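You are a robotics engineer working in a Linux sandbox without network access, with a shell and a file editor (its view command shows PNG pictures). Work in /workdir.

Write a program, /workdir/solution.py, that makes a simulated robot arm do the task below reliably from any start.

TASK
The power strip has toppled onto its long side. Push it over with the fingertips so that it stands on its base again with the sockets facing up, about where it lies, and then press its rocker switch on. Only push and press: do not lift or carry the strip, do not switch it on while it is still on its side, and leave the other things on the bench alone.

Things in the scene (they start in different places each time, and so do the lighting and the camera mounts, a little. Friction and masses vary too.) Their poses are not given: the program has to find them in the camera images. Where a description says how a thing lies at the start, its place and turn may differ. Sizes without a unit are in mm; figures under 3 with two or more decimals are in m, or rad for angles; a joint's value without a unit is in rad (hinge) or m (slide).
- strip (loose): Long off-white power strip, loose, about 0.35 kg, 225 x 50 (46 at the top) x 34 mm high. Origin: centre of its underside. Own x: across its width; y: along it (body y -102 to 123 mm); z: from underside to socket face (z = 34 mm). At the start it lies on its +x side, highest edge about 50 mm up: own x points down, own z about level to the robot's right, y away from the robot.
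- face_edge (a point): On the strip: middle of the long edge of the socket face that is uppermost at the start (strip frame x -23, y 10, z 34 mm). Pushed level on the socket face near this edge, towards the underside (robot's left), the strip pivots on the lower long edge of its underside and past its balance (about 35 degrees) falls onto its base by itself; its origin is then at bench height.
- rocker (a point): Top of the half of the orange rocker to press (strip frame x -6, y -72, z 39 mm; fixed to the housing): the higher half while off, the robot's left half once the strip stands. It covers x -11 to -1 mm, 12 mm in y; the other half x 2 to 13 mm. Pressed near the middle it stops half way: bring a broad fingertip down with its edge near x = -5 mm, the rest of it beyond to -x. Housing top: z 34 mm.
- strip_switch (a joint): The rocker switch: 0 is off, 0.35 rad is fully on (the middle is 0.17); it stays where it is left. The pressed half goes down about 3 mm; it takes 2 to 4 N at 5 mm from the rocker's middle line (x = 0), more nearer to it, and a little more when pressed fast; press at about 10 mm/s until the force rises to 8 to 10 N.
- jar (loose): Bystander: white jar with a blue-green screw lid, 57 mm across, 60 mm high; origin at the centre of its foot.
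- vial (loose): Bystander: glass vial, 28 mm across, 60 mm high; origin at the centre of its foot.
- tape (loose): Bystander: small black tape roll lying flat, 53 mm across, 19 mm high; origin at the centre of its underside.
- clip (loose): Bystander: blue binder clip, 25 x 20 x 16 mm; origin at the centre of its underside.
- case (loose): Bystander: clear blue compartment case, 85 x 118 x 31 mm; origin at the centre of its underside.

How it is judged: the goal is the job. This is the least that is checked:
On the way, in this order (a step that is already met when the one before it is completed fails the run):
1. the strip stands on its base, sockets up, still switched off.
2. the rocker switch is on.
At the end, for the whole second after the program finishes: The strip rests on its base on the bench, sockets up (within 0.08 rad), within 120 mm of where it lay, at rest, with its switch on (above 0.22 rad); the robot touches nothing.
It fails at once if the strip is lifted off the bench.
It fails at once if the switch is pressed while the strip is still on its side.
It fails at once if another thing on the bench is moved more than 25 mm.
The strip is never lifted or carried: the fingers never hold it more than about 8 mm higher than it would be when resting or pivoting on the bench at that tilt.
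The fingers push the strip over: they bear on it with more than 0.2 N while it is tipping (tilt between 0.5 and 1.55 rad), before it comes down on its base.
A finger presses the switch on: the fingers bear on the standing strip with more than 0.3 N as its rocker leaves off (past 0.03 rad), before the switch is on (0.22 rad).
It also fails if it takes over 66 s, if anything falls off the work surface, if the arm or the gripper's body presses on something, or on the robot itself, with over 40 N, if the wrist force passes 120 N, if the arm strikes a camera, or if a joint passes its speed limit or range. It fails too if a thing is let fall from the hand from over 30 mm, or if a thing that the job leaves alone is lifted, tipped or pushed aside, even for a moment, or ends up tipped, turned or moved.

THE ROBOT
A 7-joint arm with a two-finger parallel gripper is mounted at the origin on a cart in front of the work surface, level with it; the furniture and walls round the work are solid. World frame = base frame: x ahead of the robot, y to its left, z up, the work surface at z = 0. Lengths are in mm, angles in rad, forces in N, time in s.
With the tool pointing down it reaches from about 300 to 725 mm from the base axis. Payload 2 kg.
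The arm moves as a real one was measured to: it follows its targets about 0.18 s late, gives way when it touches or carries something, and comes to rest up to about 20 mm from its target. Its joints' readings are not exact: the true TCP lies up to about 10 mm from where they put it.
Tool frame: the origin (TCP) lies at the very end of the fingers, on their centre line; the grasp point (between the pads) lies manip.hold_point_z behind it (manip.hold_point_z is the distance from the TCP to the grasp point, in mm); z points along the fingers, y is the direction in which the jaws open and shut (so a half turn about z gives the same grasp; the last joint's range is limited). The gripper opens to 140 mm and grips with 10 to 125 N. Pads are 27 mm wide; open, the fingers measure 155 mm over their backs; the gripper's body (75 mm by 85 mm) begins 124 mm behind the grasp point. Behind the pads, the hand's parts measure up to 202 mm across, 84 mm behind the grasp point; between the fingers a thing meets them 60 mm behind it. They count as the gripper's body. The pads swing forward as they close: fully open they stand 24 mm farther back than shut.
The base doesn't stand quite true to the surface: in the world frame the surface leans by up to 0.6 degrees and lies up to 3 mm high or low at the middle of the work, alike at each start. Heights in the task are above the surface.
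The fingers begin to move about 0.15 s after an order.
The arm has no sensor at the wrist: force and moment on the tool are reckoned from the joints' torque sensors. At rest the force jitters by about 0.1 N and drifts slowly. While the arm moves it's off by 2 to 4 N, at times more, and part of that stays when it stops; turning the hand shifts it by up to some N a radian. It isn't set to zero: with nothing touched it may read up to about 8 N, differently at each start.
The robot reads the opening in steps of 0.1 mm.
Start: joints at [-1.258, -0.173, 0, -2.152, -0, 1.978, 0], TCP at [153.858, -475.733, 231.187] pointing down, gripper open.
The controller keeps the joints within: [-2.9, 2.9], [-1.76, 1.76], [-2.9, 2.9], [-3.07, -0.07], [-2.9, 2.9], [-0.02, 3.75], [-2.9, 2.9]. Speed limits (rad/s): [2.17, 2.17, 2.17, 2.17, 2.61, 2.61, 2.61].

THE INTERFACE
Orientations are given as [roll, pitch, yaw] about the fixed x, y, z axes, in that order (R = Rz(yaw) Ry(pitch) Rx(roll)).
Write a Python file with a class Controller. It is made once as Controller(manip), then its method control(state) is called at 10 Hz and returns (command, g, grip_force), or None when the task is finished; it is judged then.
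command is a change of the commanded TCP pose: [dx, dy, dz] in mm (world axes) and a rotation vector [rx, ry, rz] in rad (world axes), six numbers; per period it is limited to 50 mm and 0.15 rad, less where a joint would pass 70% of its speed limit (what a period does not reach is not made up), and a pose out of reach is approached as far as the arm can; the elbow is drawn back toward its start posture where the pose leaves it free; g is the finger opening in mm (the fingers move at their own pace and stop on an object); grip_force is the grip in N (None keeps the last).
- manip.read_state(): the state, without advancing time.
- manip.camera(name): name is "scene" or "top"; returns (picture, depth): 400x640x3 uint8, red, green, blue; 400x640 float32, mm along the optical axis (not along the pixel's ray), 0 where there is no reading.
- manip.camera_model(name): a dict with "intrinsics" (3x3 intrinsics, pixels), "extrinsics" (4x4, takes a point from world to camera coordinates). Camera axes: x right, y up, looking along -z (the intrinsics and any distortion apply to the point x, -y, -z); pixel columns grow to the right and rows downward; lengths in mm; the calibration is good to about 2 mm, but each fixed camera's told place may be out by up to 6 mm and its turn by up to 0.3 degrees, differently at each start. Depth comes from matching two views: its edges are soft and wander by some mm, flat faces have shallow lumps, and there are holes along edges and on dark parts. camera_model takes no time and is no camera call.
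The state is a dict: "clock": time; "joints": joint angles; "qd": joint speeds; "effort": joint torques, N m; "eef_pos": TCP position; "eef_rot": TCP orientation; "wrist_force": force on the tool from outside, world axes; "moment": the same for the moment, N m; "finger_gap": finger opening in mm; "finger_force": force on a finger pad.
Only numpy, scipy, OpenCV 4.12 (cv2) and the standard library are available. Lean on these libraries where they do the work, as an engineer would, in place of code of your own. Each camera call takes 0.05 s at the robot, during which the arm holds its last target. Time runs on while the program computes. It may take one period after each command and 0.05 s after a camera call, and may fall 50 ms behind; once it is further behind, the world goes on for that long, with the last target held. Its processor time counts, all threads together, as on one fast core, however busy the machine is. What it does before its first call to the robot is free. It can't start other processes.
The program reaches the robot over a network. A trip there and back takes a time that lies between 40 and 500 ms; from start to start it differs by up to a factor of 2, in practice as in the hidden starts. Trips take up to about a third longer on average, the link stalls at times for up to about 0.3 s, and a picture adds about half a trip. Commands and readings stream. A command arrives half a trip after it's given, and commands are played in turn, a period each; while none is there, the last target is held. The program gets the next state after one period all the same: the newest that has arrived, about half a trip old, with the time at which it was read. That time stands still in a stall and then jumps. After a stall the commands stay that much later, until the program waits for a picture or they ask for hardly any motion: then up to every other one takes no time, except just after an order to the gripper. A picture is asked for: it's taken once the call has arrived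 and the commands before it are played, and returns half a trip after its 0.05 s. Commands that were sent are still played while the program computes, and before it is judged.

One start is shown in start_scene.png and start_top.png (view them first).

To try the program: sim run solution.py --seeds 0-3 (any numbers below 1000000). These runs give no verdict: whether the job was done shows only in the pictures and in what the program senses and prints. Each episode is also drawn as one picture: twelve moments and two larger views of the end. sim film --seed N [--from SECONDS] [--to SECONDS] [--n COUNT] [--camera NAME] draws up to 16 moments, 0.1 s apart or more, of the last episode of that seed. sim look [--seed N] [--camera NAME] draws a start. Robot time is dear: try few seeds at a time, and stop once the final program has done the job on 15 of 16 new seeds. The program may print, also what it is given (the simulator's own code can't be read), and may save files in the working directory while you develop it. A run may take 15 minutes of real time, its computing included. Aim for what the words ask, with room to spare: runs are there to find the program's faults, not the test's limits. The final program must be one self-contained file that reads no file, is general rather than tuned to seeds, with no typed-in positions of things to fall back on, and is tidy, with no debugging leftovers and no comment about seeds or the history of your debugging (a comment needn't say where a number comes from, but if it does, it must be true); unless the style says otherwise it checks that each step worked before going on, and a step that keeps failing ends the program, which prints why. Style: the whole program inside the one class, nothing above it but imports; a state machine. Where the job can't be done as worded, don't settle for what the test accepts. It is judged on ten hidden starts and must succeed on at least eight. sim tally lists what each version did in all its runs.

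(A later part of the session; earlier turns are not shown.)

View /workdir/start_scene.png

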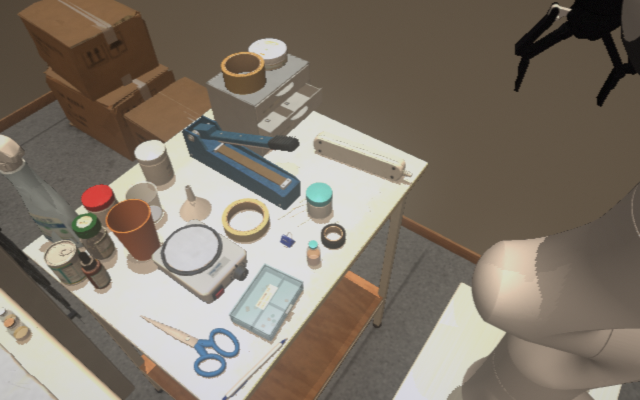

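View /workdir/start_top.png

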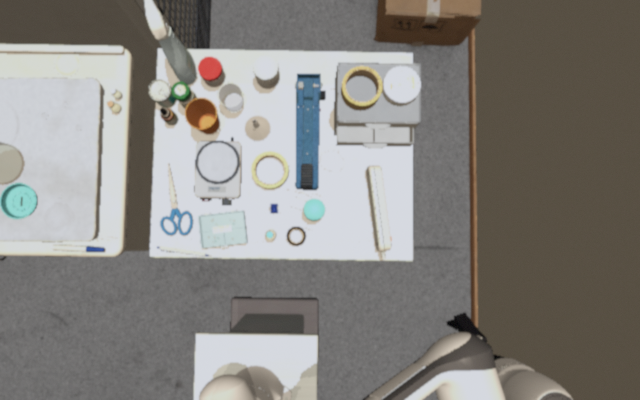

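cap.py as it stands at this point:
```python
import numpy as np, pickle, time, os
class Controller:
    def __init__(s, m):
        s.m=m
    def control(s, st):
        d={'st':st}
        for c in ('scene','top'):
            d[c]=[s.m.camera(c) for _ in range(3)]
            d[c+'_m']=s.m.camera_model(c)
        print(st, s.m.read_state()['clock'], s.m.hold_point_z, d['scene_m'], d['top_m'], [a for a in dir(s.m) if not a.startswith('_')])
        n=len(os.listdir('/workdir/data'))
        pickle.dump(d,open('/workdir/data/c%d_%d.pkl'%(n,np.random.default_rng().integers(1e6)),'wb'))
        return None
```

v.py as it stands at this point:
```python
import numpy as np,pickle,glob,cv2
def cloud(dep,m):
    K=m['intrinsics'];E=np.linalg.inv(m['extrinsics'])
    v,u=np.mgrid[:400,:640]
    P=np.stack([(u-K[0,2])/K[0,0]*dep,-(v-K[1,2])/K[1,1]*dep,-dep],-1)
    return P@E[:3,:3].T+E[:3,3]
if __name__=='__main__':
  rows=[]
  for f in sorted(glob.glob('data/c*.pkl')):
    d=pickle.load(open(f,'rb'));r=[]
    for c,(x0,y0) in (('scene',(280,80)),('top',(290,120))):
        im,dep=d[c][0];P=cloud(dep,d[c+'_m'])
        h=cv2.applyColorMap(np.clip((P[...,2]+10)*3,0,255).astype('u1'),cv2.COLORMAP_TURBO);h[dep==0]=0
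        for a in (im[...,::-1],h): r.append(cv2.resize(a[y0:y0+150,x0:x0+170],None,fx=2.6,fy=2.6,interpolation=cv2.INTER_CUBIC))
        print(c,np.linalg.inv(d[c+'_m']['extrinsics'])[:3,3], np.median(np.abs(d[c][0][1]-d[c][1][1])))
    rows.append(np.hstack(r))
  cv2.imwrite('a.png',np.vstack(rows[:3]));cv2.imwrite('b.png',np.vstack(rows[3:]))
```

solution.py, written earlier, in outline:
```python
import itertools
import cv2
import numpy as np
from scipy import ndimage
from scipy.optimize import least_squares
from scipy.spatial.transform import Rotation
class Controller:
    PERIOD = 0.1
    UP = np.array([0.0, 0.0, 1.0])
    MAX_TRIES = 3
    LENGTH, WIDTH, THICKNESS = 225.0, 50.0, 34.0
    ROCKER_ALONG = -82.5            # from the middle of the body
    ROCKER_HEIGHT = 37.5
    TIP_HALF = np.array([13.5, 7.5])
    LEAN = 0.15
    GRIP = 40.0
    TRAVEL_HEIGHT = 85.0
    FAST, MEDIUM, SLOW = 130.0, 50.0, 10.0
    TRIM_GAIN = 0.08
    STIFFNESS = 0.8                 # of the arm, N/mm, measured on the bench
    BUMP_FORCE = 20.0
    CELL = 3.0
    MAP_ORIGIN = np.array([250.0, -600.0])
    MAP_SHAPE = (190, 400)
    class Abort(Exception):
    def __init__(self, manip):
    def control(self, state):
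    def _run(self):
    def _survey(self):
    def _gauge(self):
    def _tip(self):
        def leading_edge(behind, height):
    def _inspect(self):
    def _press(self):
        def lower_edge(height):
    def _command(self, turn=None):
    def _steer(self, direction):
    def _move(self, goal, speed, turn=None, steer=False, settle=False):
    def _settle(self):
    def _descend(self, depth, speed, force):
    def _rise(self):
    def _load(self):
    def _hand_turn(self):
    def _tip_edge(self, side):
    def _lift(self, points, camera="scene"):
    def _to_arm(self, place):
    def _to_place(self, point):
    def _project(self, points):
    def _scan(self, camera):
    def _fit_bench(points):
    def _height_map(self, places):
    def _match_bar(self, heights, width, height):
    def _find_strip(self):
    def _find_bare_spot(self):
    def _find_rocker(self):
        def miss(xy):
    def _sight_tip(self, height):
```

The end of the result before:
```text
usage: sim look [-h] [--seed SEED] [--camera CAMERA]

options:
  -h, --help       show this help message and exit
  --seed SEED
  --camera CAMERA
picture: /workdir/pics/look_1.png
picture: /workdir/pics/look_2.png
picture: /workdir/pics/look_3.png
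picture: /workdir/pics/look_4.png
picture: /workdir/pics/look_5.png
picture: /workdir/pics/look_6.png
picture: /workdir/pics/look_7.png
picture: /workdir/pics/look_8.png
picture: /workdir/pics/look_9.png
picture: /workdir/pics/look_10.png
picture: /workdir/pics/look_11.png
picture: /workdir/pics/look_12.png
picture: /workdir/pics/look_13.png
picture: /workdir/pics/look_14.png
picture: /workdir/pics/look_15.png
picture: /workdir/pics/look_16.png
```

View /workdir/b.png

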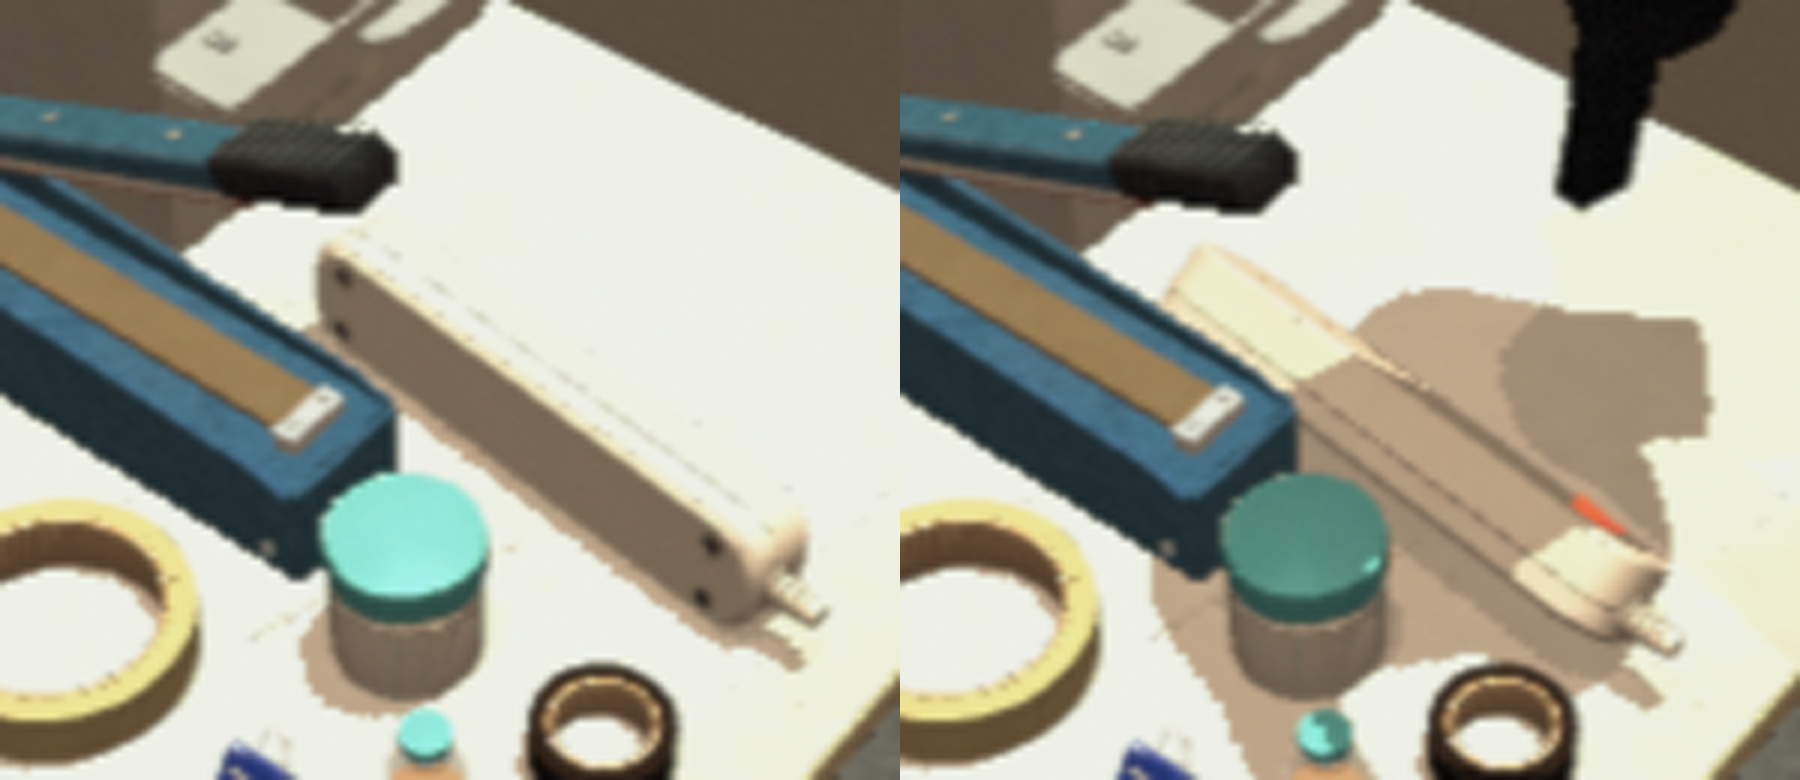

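```bash
cd /workdir; python3 - <<'E'
import cv2,numpy as np
I=[cv2.imread('pics/look_%d.png'%i) for i in range(1,17)];print(I[0].shape)
k=I[0].shape[1]/640
I=[cv2.resize(a[int(110*k):int(290*k),int(260*k):int(440*k)],(440,440),interpolation=cv2.INTER_CUBIC) for a in I]
cv2.imwrite('a.png',np.vstack([np.hstack(I[i:i+4]) for i in range(0,16,4)]))
E
```

View /workdir/a.png

```text
(400, 640, 3)
```

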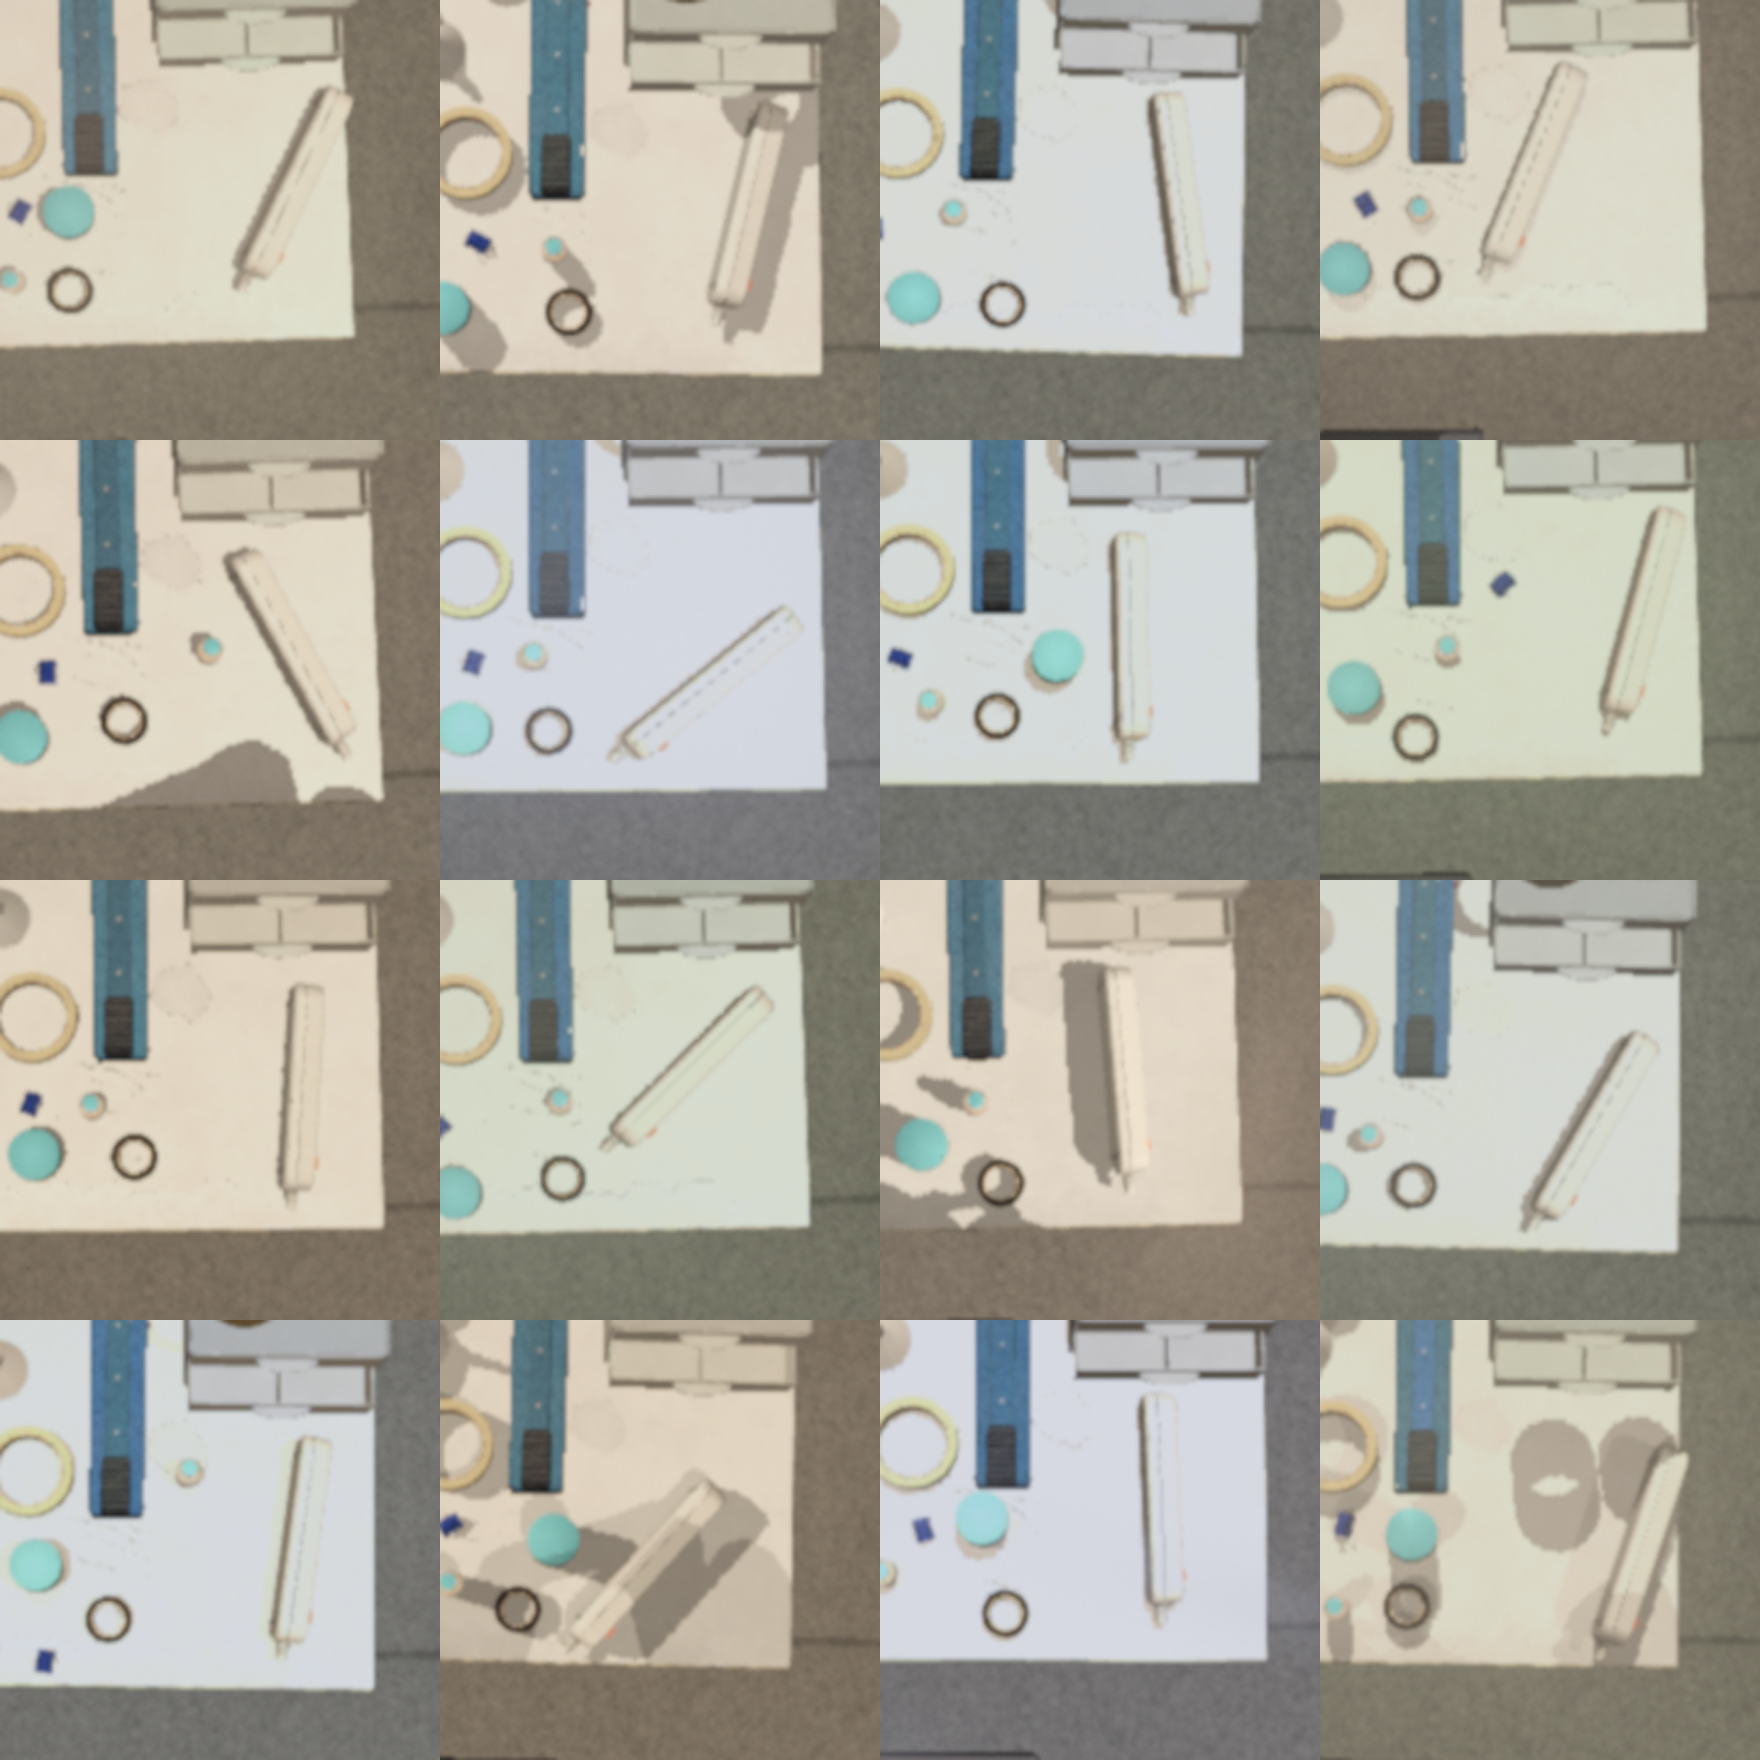

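```bash
cd /workdir; mkdir -p old; mv data/e1.pkl data/r*.pkl data/run old/ 2>/dev/null; for i in 0 1 2 3 4 5; do mv data/c${i}_*.pkl data/s0$i.pkl; done
sed -i 's/^        print(st.*$//; s/range(3)/range(2)/' cap.py
for s in 11 13 14 15 16 17 19 23; do sim run cap.py --seeds $s >/dev/null; mv data/c*.pkl data/s$s.pkl; done; ls data
cat > o2.py <<'E'
import pickle,glob,numpy as np,cv2
from scipy import ndimage
from v import cloud
from solution import Controller
class M:
    def __init__(s,d): s.d=d
    def camera(s,n): return s.d[n][0]
    def camera_model(s,n): return s.d[n+'_m']
T=[]
for f in sorted(glob.glob('data/s*.pkl')):
    d=pickle.load(open(f,'rb'));c=Controller(M(d));ok=c._find_strip()
    im,dep=d['top'][0];P=cloud(cv2.medianBlur(dep,5),d['top_m']);H=(P-c._lift(P,'top'))[...,2]
    H2=cloud(cv2.medianBlur(d['top'][1][1],5),d['top_m']);H2=(H2-c._lift(H2,'top'))[...,2]
    b=np.abs(H)<6; print(f,ok,H[b].std(),(H-H2)[b&(np.abs(H2)<10)].std())
    red=im[...,0]/np.median(im[...,0][b])
    o=im[...,::-1].copy();o[(H>8)&(H<300)]=(0,200,0);o[(red<0.4)&(H>-10)&(H<=8)]=(0,0,255);o[(red<0.4)&(H>8)&(H<300)]=(255,0,0)
    T.append(cv2.resize(o[110:290,260:440],(440,440),interpolation=0))
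    if f[6:8] in('00','04','11'):
        _,p=c._scan('scene');q=p[(np.abs(p[:,1]+300)<50)&(p[:,0]>560)&(p[:,0]<700)]
        a=np.full((440,440,3),255,'u1')
        for x,z in q[:,[0,2]]: cv2.circle(a,(int((x-560)*3),int(420-z*3)),1,(0,0,0))
        for z in(0,50,100): cv2.line(a,(0,420-z*3),(440,420-z*3),(0,0,255))
        if f[6:8]!='00': T.append(a)
cv2.imwrite('a.png',np.vstack([np.hstack(T[i:i+4]) for i in range(0,16,4)]))
E
python3 o2.py
```

View /workdir/a.png

```text
s00.pkl
s01.pkl
s02.pkl
s03.pkl
s04.pkl
s05.pkl
s11.pkl
s13.pkl
s14.pkl
s15.pkl
s16.pkl
s17.pkl
s19.pkl
s23.pkl
data/s00.pkl True 2.3215302281231174 2.072861021018334
data/s01.pkl True 2.1978710204583853 1.9184556957095003
data/s02.pkl True 2.289415838374528 2.0573110572096565
data/s03.pkl True 2.250525414988425 1.9257926873134334
data/s04.pkl True 2.291331914868533 1.9527818994495147
data/s05.pkl True 2.3092276938027663 2.0031067770071704
data/s11.pkl True 2.195498958695031 2.024876936913672
data/s13.pkl True 2.2241704289929776 2.010854460259368
data/s14.pkl True 2.183775890076841 1.927427650296367
data/s15.pkl True 2.23926748879172 1.9469767978322334
data/s16.pkl True 2.3002682266074337 2.040526805724964
data/s17.pkl True 2.218025490335605 2.0172120575110073
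data/s19.pkl True 2.361573917381527 2.037975860604738
data/s23.pkl True 2.246863037797165 2.0132259874422274
```

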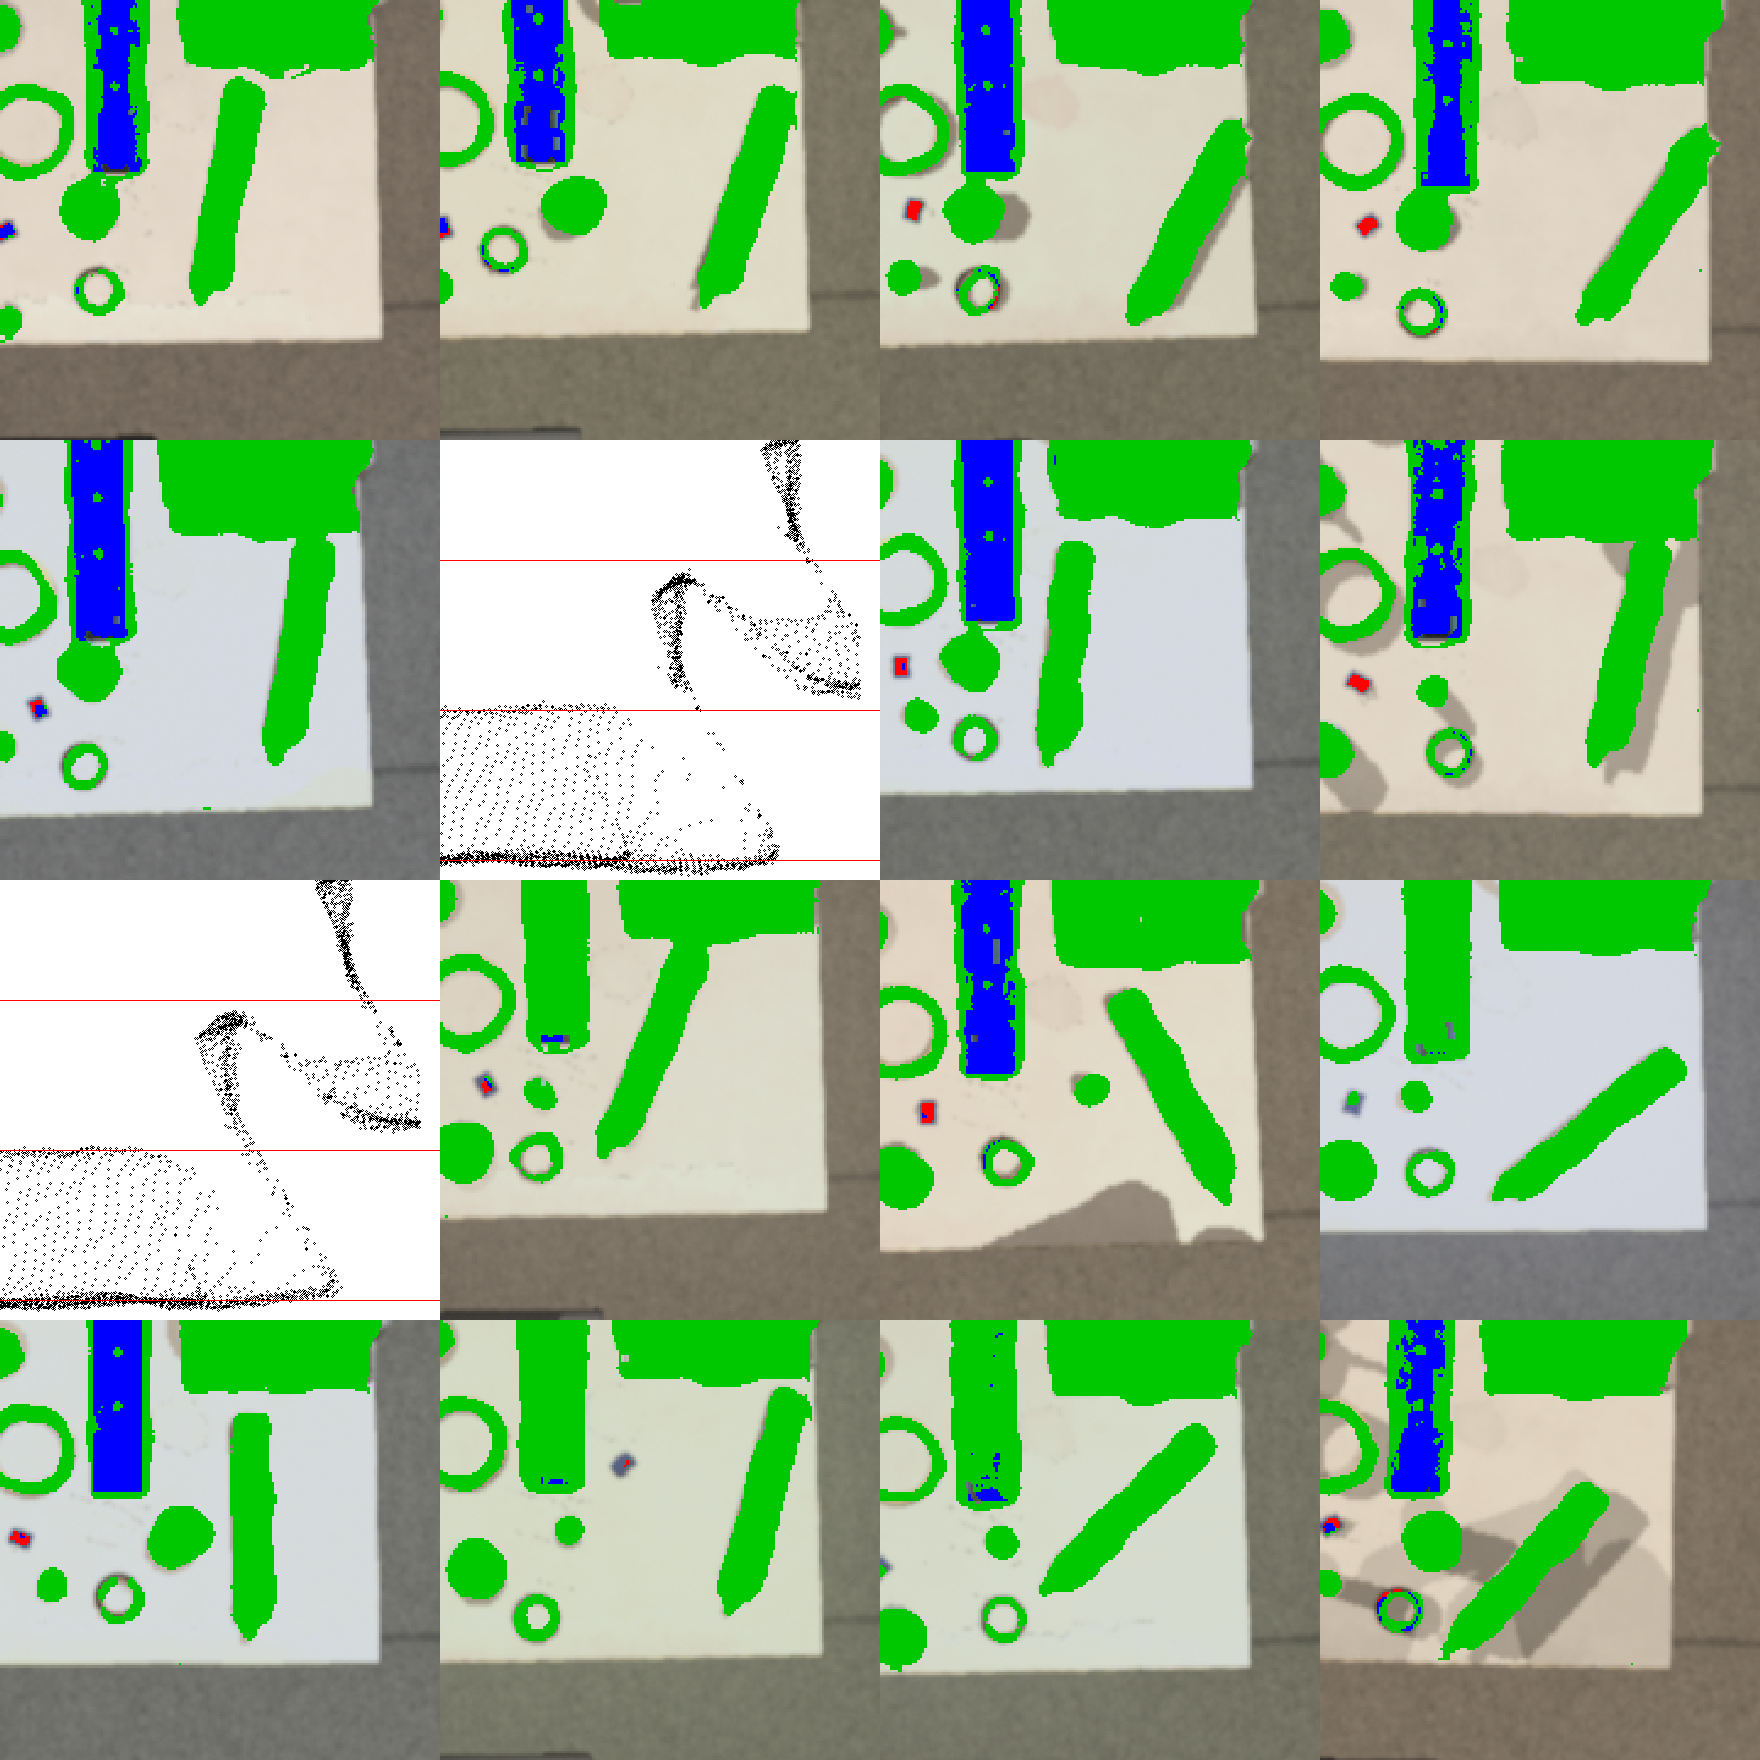

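```bash
cd /workdir; cat > o3.py <<'E'
import pickle,glob,numpy as np,cv2,time
from scipy import ndimage,optimize
from solution import Controller
class M:
    def __init__(s,d,i): s.d=d;s.i=i
    def camera(s,n): return s.d[n][s.i]
    def camera_model(s,n): return s.d[n+'_m']
np.set_printoptions(precision=1,suppress=True,linewidth=200,floatmode='fixed')
for f in sorted(glob.glob('data/s*.pkl')):
  d=pickle.load(open(f,'rb'));o=[]
  for i in (0,1):
    c=Controller(M(d,i));ok=c._find_strip()
    t=time.time()
    top=ndimage.gaussian_filter(np.clip(c.top_map,-10,200),0.7)
    _,p=c._scan('scene');p=p[(p[:,2]>10)&(np.linalg.norm(p[:,:2]-c.middle[:2],axis=1)<450)][::3]
    def res(s): return ndimage.map_coordinates(top,((p[:,:2]-s-c.MAP_ORIGIN)/c.CELL).T,order=1)-p[:,2]
    s=optimize.least_squares(res,[0.1,0.1],loss='cauchy',f_scale=4,diff_step=None).x
    # colour registration
    def ortho(cam):
        im,dep=d[cam][i];from v import cloud
        P=cloud(cv2.medianBlur(dep,5),d[cam+'_m']);return im,P-c._lift(P,cam)
    im,P=ortho('top');k=(P[...,2]>-10)&(P[...,2]<100)&(np.linalg.norm(P[...,:2]-c.middle[:2],axis=-1)<300)
    g=np.hypot(*np.gradient(P[...,2]));k&=ndimage.maximum_filter(g,3)<4
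    q=P[k];col=im[k].astype(float);sim=d['scene'][i][0].astype('f4');col/=np.median(col,0)
    def r2(s):
        w=q+[s[0],s[1],0];uv=c._project(w+c._lift(w))
        v=np.stack([ndimage.map_coordinates(sim[...,j],uv.T[::-1],order=1) for j in range(3)],1);return (v/np.median(v,0)-col).ravel()
    s2=optimize.least_squares(r2,s,loss='cauchy',f_scale=.1).x
    o.append('%s %.3f wall %.1f reg %s col %s -> %.1f %.1f'%(c.middle[:2],np.arctan2(c.along[1],c.along[0]),(c.pivot-c.middle)@c.across,s,s2,(c.pivot-c.middle)@c.across-s@c.across[:2],(c.pivot-c.middle)@c.across-s2@c.across[:2]))
  print(f[5:8],' | '.join(o))
E
python3 o3.py
```

```text
s00 [ 512.8 -246.2] -0.200 wall -23.1 reg [1.1 6.1] col [3.3 2.4] -> -16.9 -20.0 | [ 512.8 -246.6] -0.198 wall -23.6 reg [1.0 6.7] col [3.7 2.0] -> -16.8 -20.9
s01 [ 492.6 -336.1] -0.341 wall -12.6 reg [ 0.9 -1.1] col [ 2.1 -3.3] -> -13.3 -15.0 | [ 490.8 -334.7] -0.361 wall -12.8 reg [ 0.2 -0.9] col [ 0.9 -2.3] -> -13.5 -14.6
s02 [ 478.1 -336.0] -0.519 wall -14.2 reg [-1.3  0.5] col [-1.3  0.5] -> -14.4 -14.4 | [ 482.2 -338.8] -0.530 wall -14.4 reg [-1.0  0.5] col [-1.0  0.5] -> -14.5 -14.5
s03 [ 495.2 -342.4] -0.580 wall -11.1 reg [-0.7  0.0] col [-1.3 -1.4] -> -11.4 -13.0 | [ 497.0 -342.8] -0.560 wall -10.0 reg [-6.5 -0.8] col [-6.4 -3.6] -> -14.1 -16.5
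s04 [ 517.8 -330.7] -0.204 wall -15.9 reg [0.1 0.1] col [ 0.3 -0.3] -> -15.8 -16.1 | [ 513.5 -328.9] -0.202 wall -14.6 reg [0.2 0.1] col [ 0.5 -0.6] -> -14.5 -15.1
s05 [ 499.0 -204.7] -0.126 wall -15.9 reg [0.2 0.1] col [ 3.2 -0.0] -> -15.8 -15.5 | [ 501.0 -204.7] -0.130 wall -16.1 reg [0.1 0.1] col [ 3.4 -0.0] -> -15.9 -15.6
s11 [ 515.5 -327.4] -0.240 wall -15.7 reg [0.1 0.1] col [ 0.4 -0.3] -> -15.6 -16.0 | [ 516.3 -326.9] -0.229 wall -15.5 reg [0.1 0.1] col [ 0.3 -0.3] -> -15.4 -15.8
s13 [ 530.6 -225.3] -0.407 wall -14.1 reg [-8.8  0.1] col [-6.9 -0.7] -> -17.5 -17.6 | [ 531.2 -226.6] -0.390 wall -14.6 reg [-0.6  0.3] col [-1.0 -0.7] -> -14.5 -15.7
s14 [ 504.9 -309.3] 0.465 wall -12.9 reg [0.1 0.1] col [ 1.8 -0.9] -> -12.9 -14.5 | [ 505.6 -309.3] 0.486 wall -13.7 reg [0.1 0.1] col [ 1.8 -0.5] -> -13.7 -15.0
s15 [ 456.9 -286.0] -0.903 wall -12.3 reg [-0.4 -0.2] col [ 0.0 -4.0] -> -12.7 -14.8 | [ 456.2 -285.9] -0.916 wall -13.0 reg [-1.6 -1.1] col [ 0.0 -7.9] -> -14.9 -17.7
s16 [ 494.6 -272.4] 0.008 wall -27.5 reg [ 0.2 10.4] col [1.6 8.2] -> -17.1 -19.3 | [ 494.6 -272.9] 0.001 wall -28.5 reg [ 0.5 10.1] col [0.6 9.8] -> -18.5 -18.8
s17 [ 504.7 -341.0] -0.281 wall -20.2 reg [0.2 0.1] col [ 0.5 -0.0] -> -20.0 -20.1 | [ 507.1 -340.8] -0.295 wall -19.1 reg [7.5 1.6] col [10.0  0.6] -> -15.3 -15.5
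s19 [ 523.3 -274.7] -0.817 wall -7.9 reg [-4.2 -2.1] col [-3.2 -5.0] -> -12.4 -13.6 | [ 523.2 -275.0] -0.808 wall -8.2 reg [-2.4 -0.8] col [-2.0 -3.6] -> -10.5 -12.1
s23 [ 455.0 -253.4] -0.715 wall -19.2 reg [-5.6  3.4] col [-5.6  3.4] -> -20.4 -20.4 | [ 457.2 -254.9] -0.706 wall -18.6 reg [-5.6  3.8] col [-5.7  3.8] -> -19.4 -19.4
```

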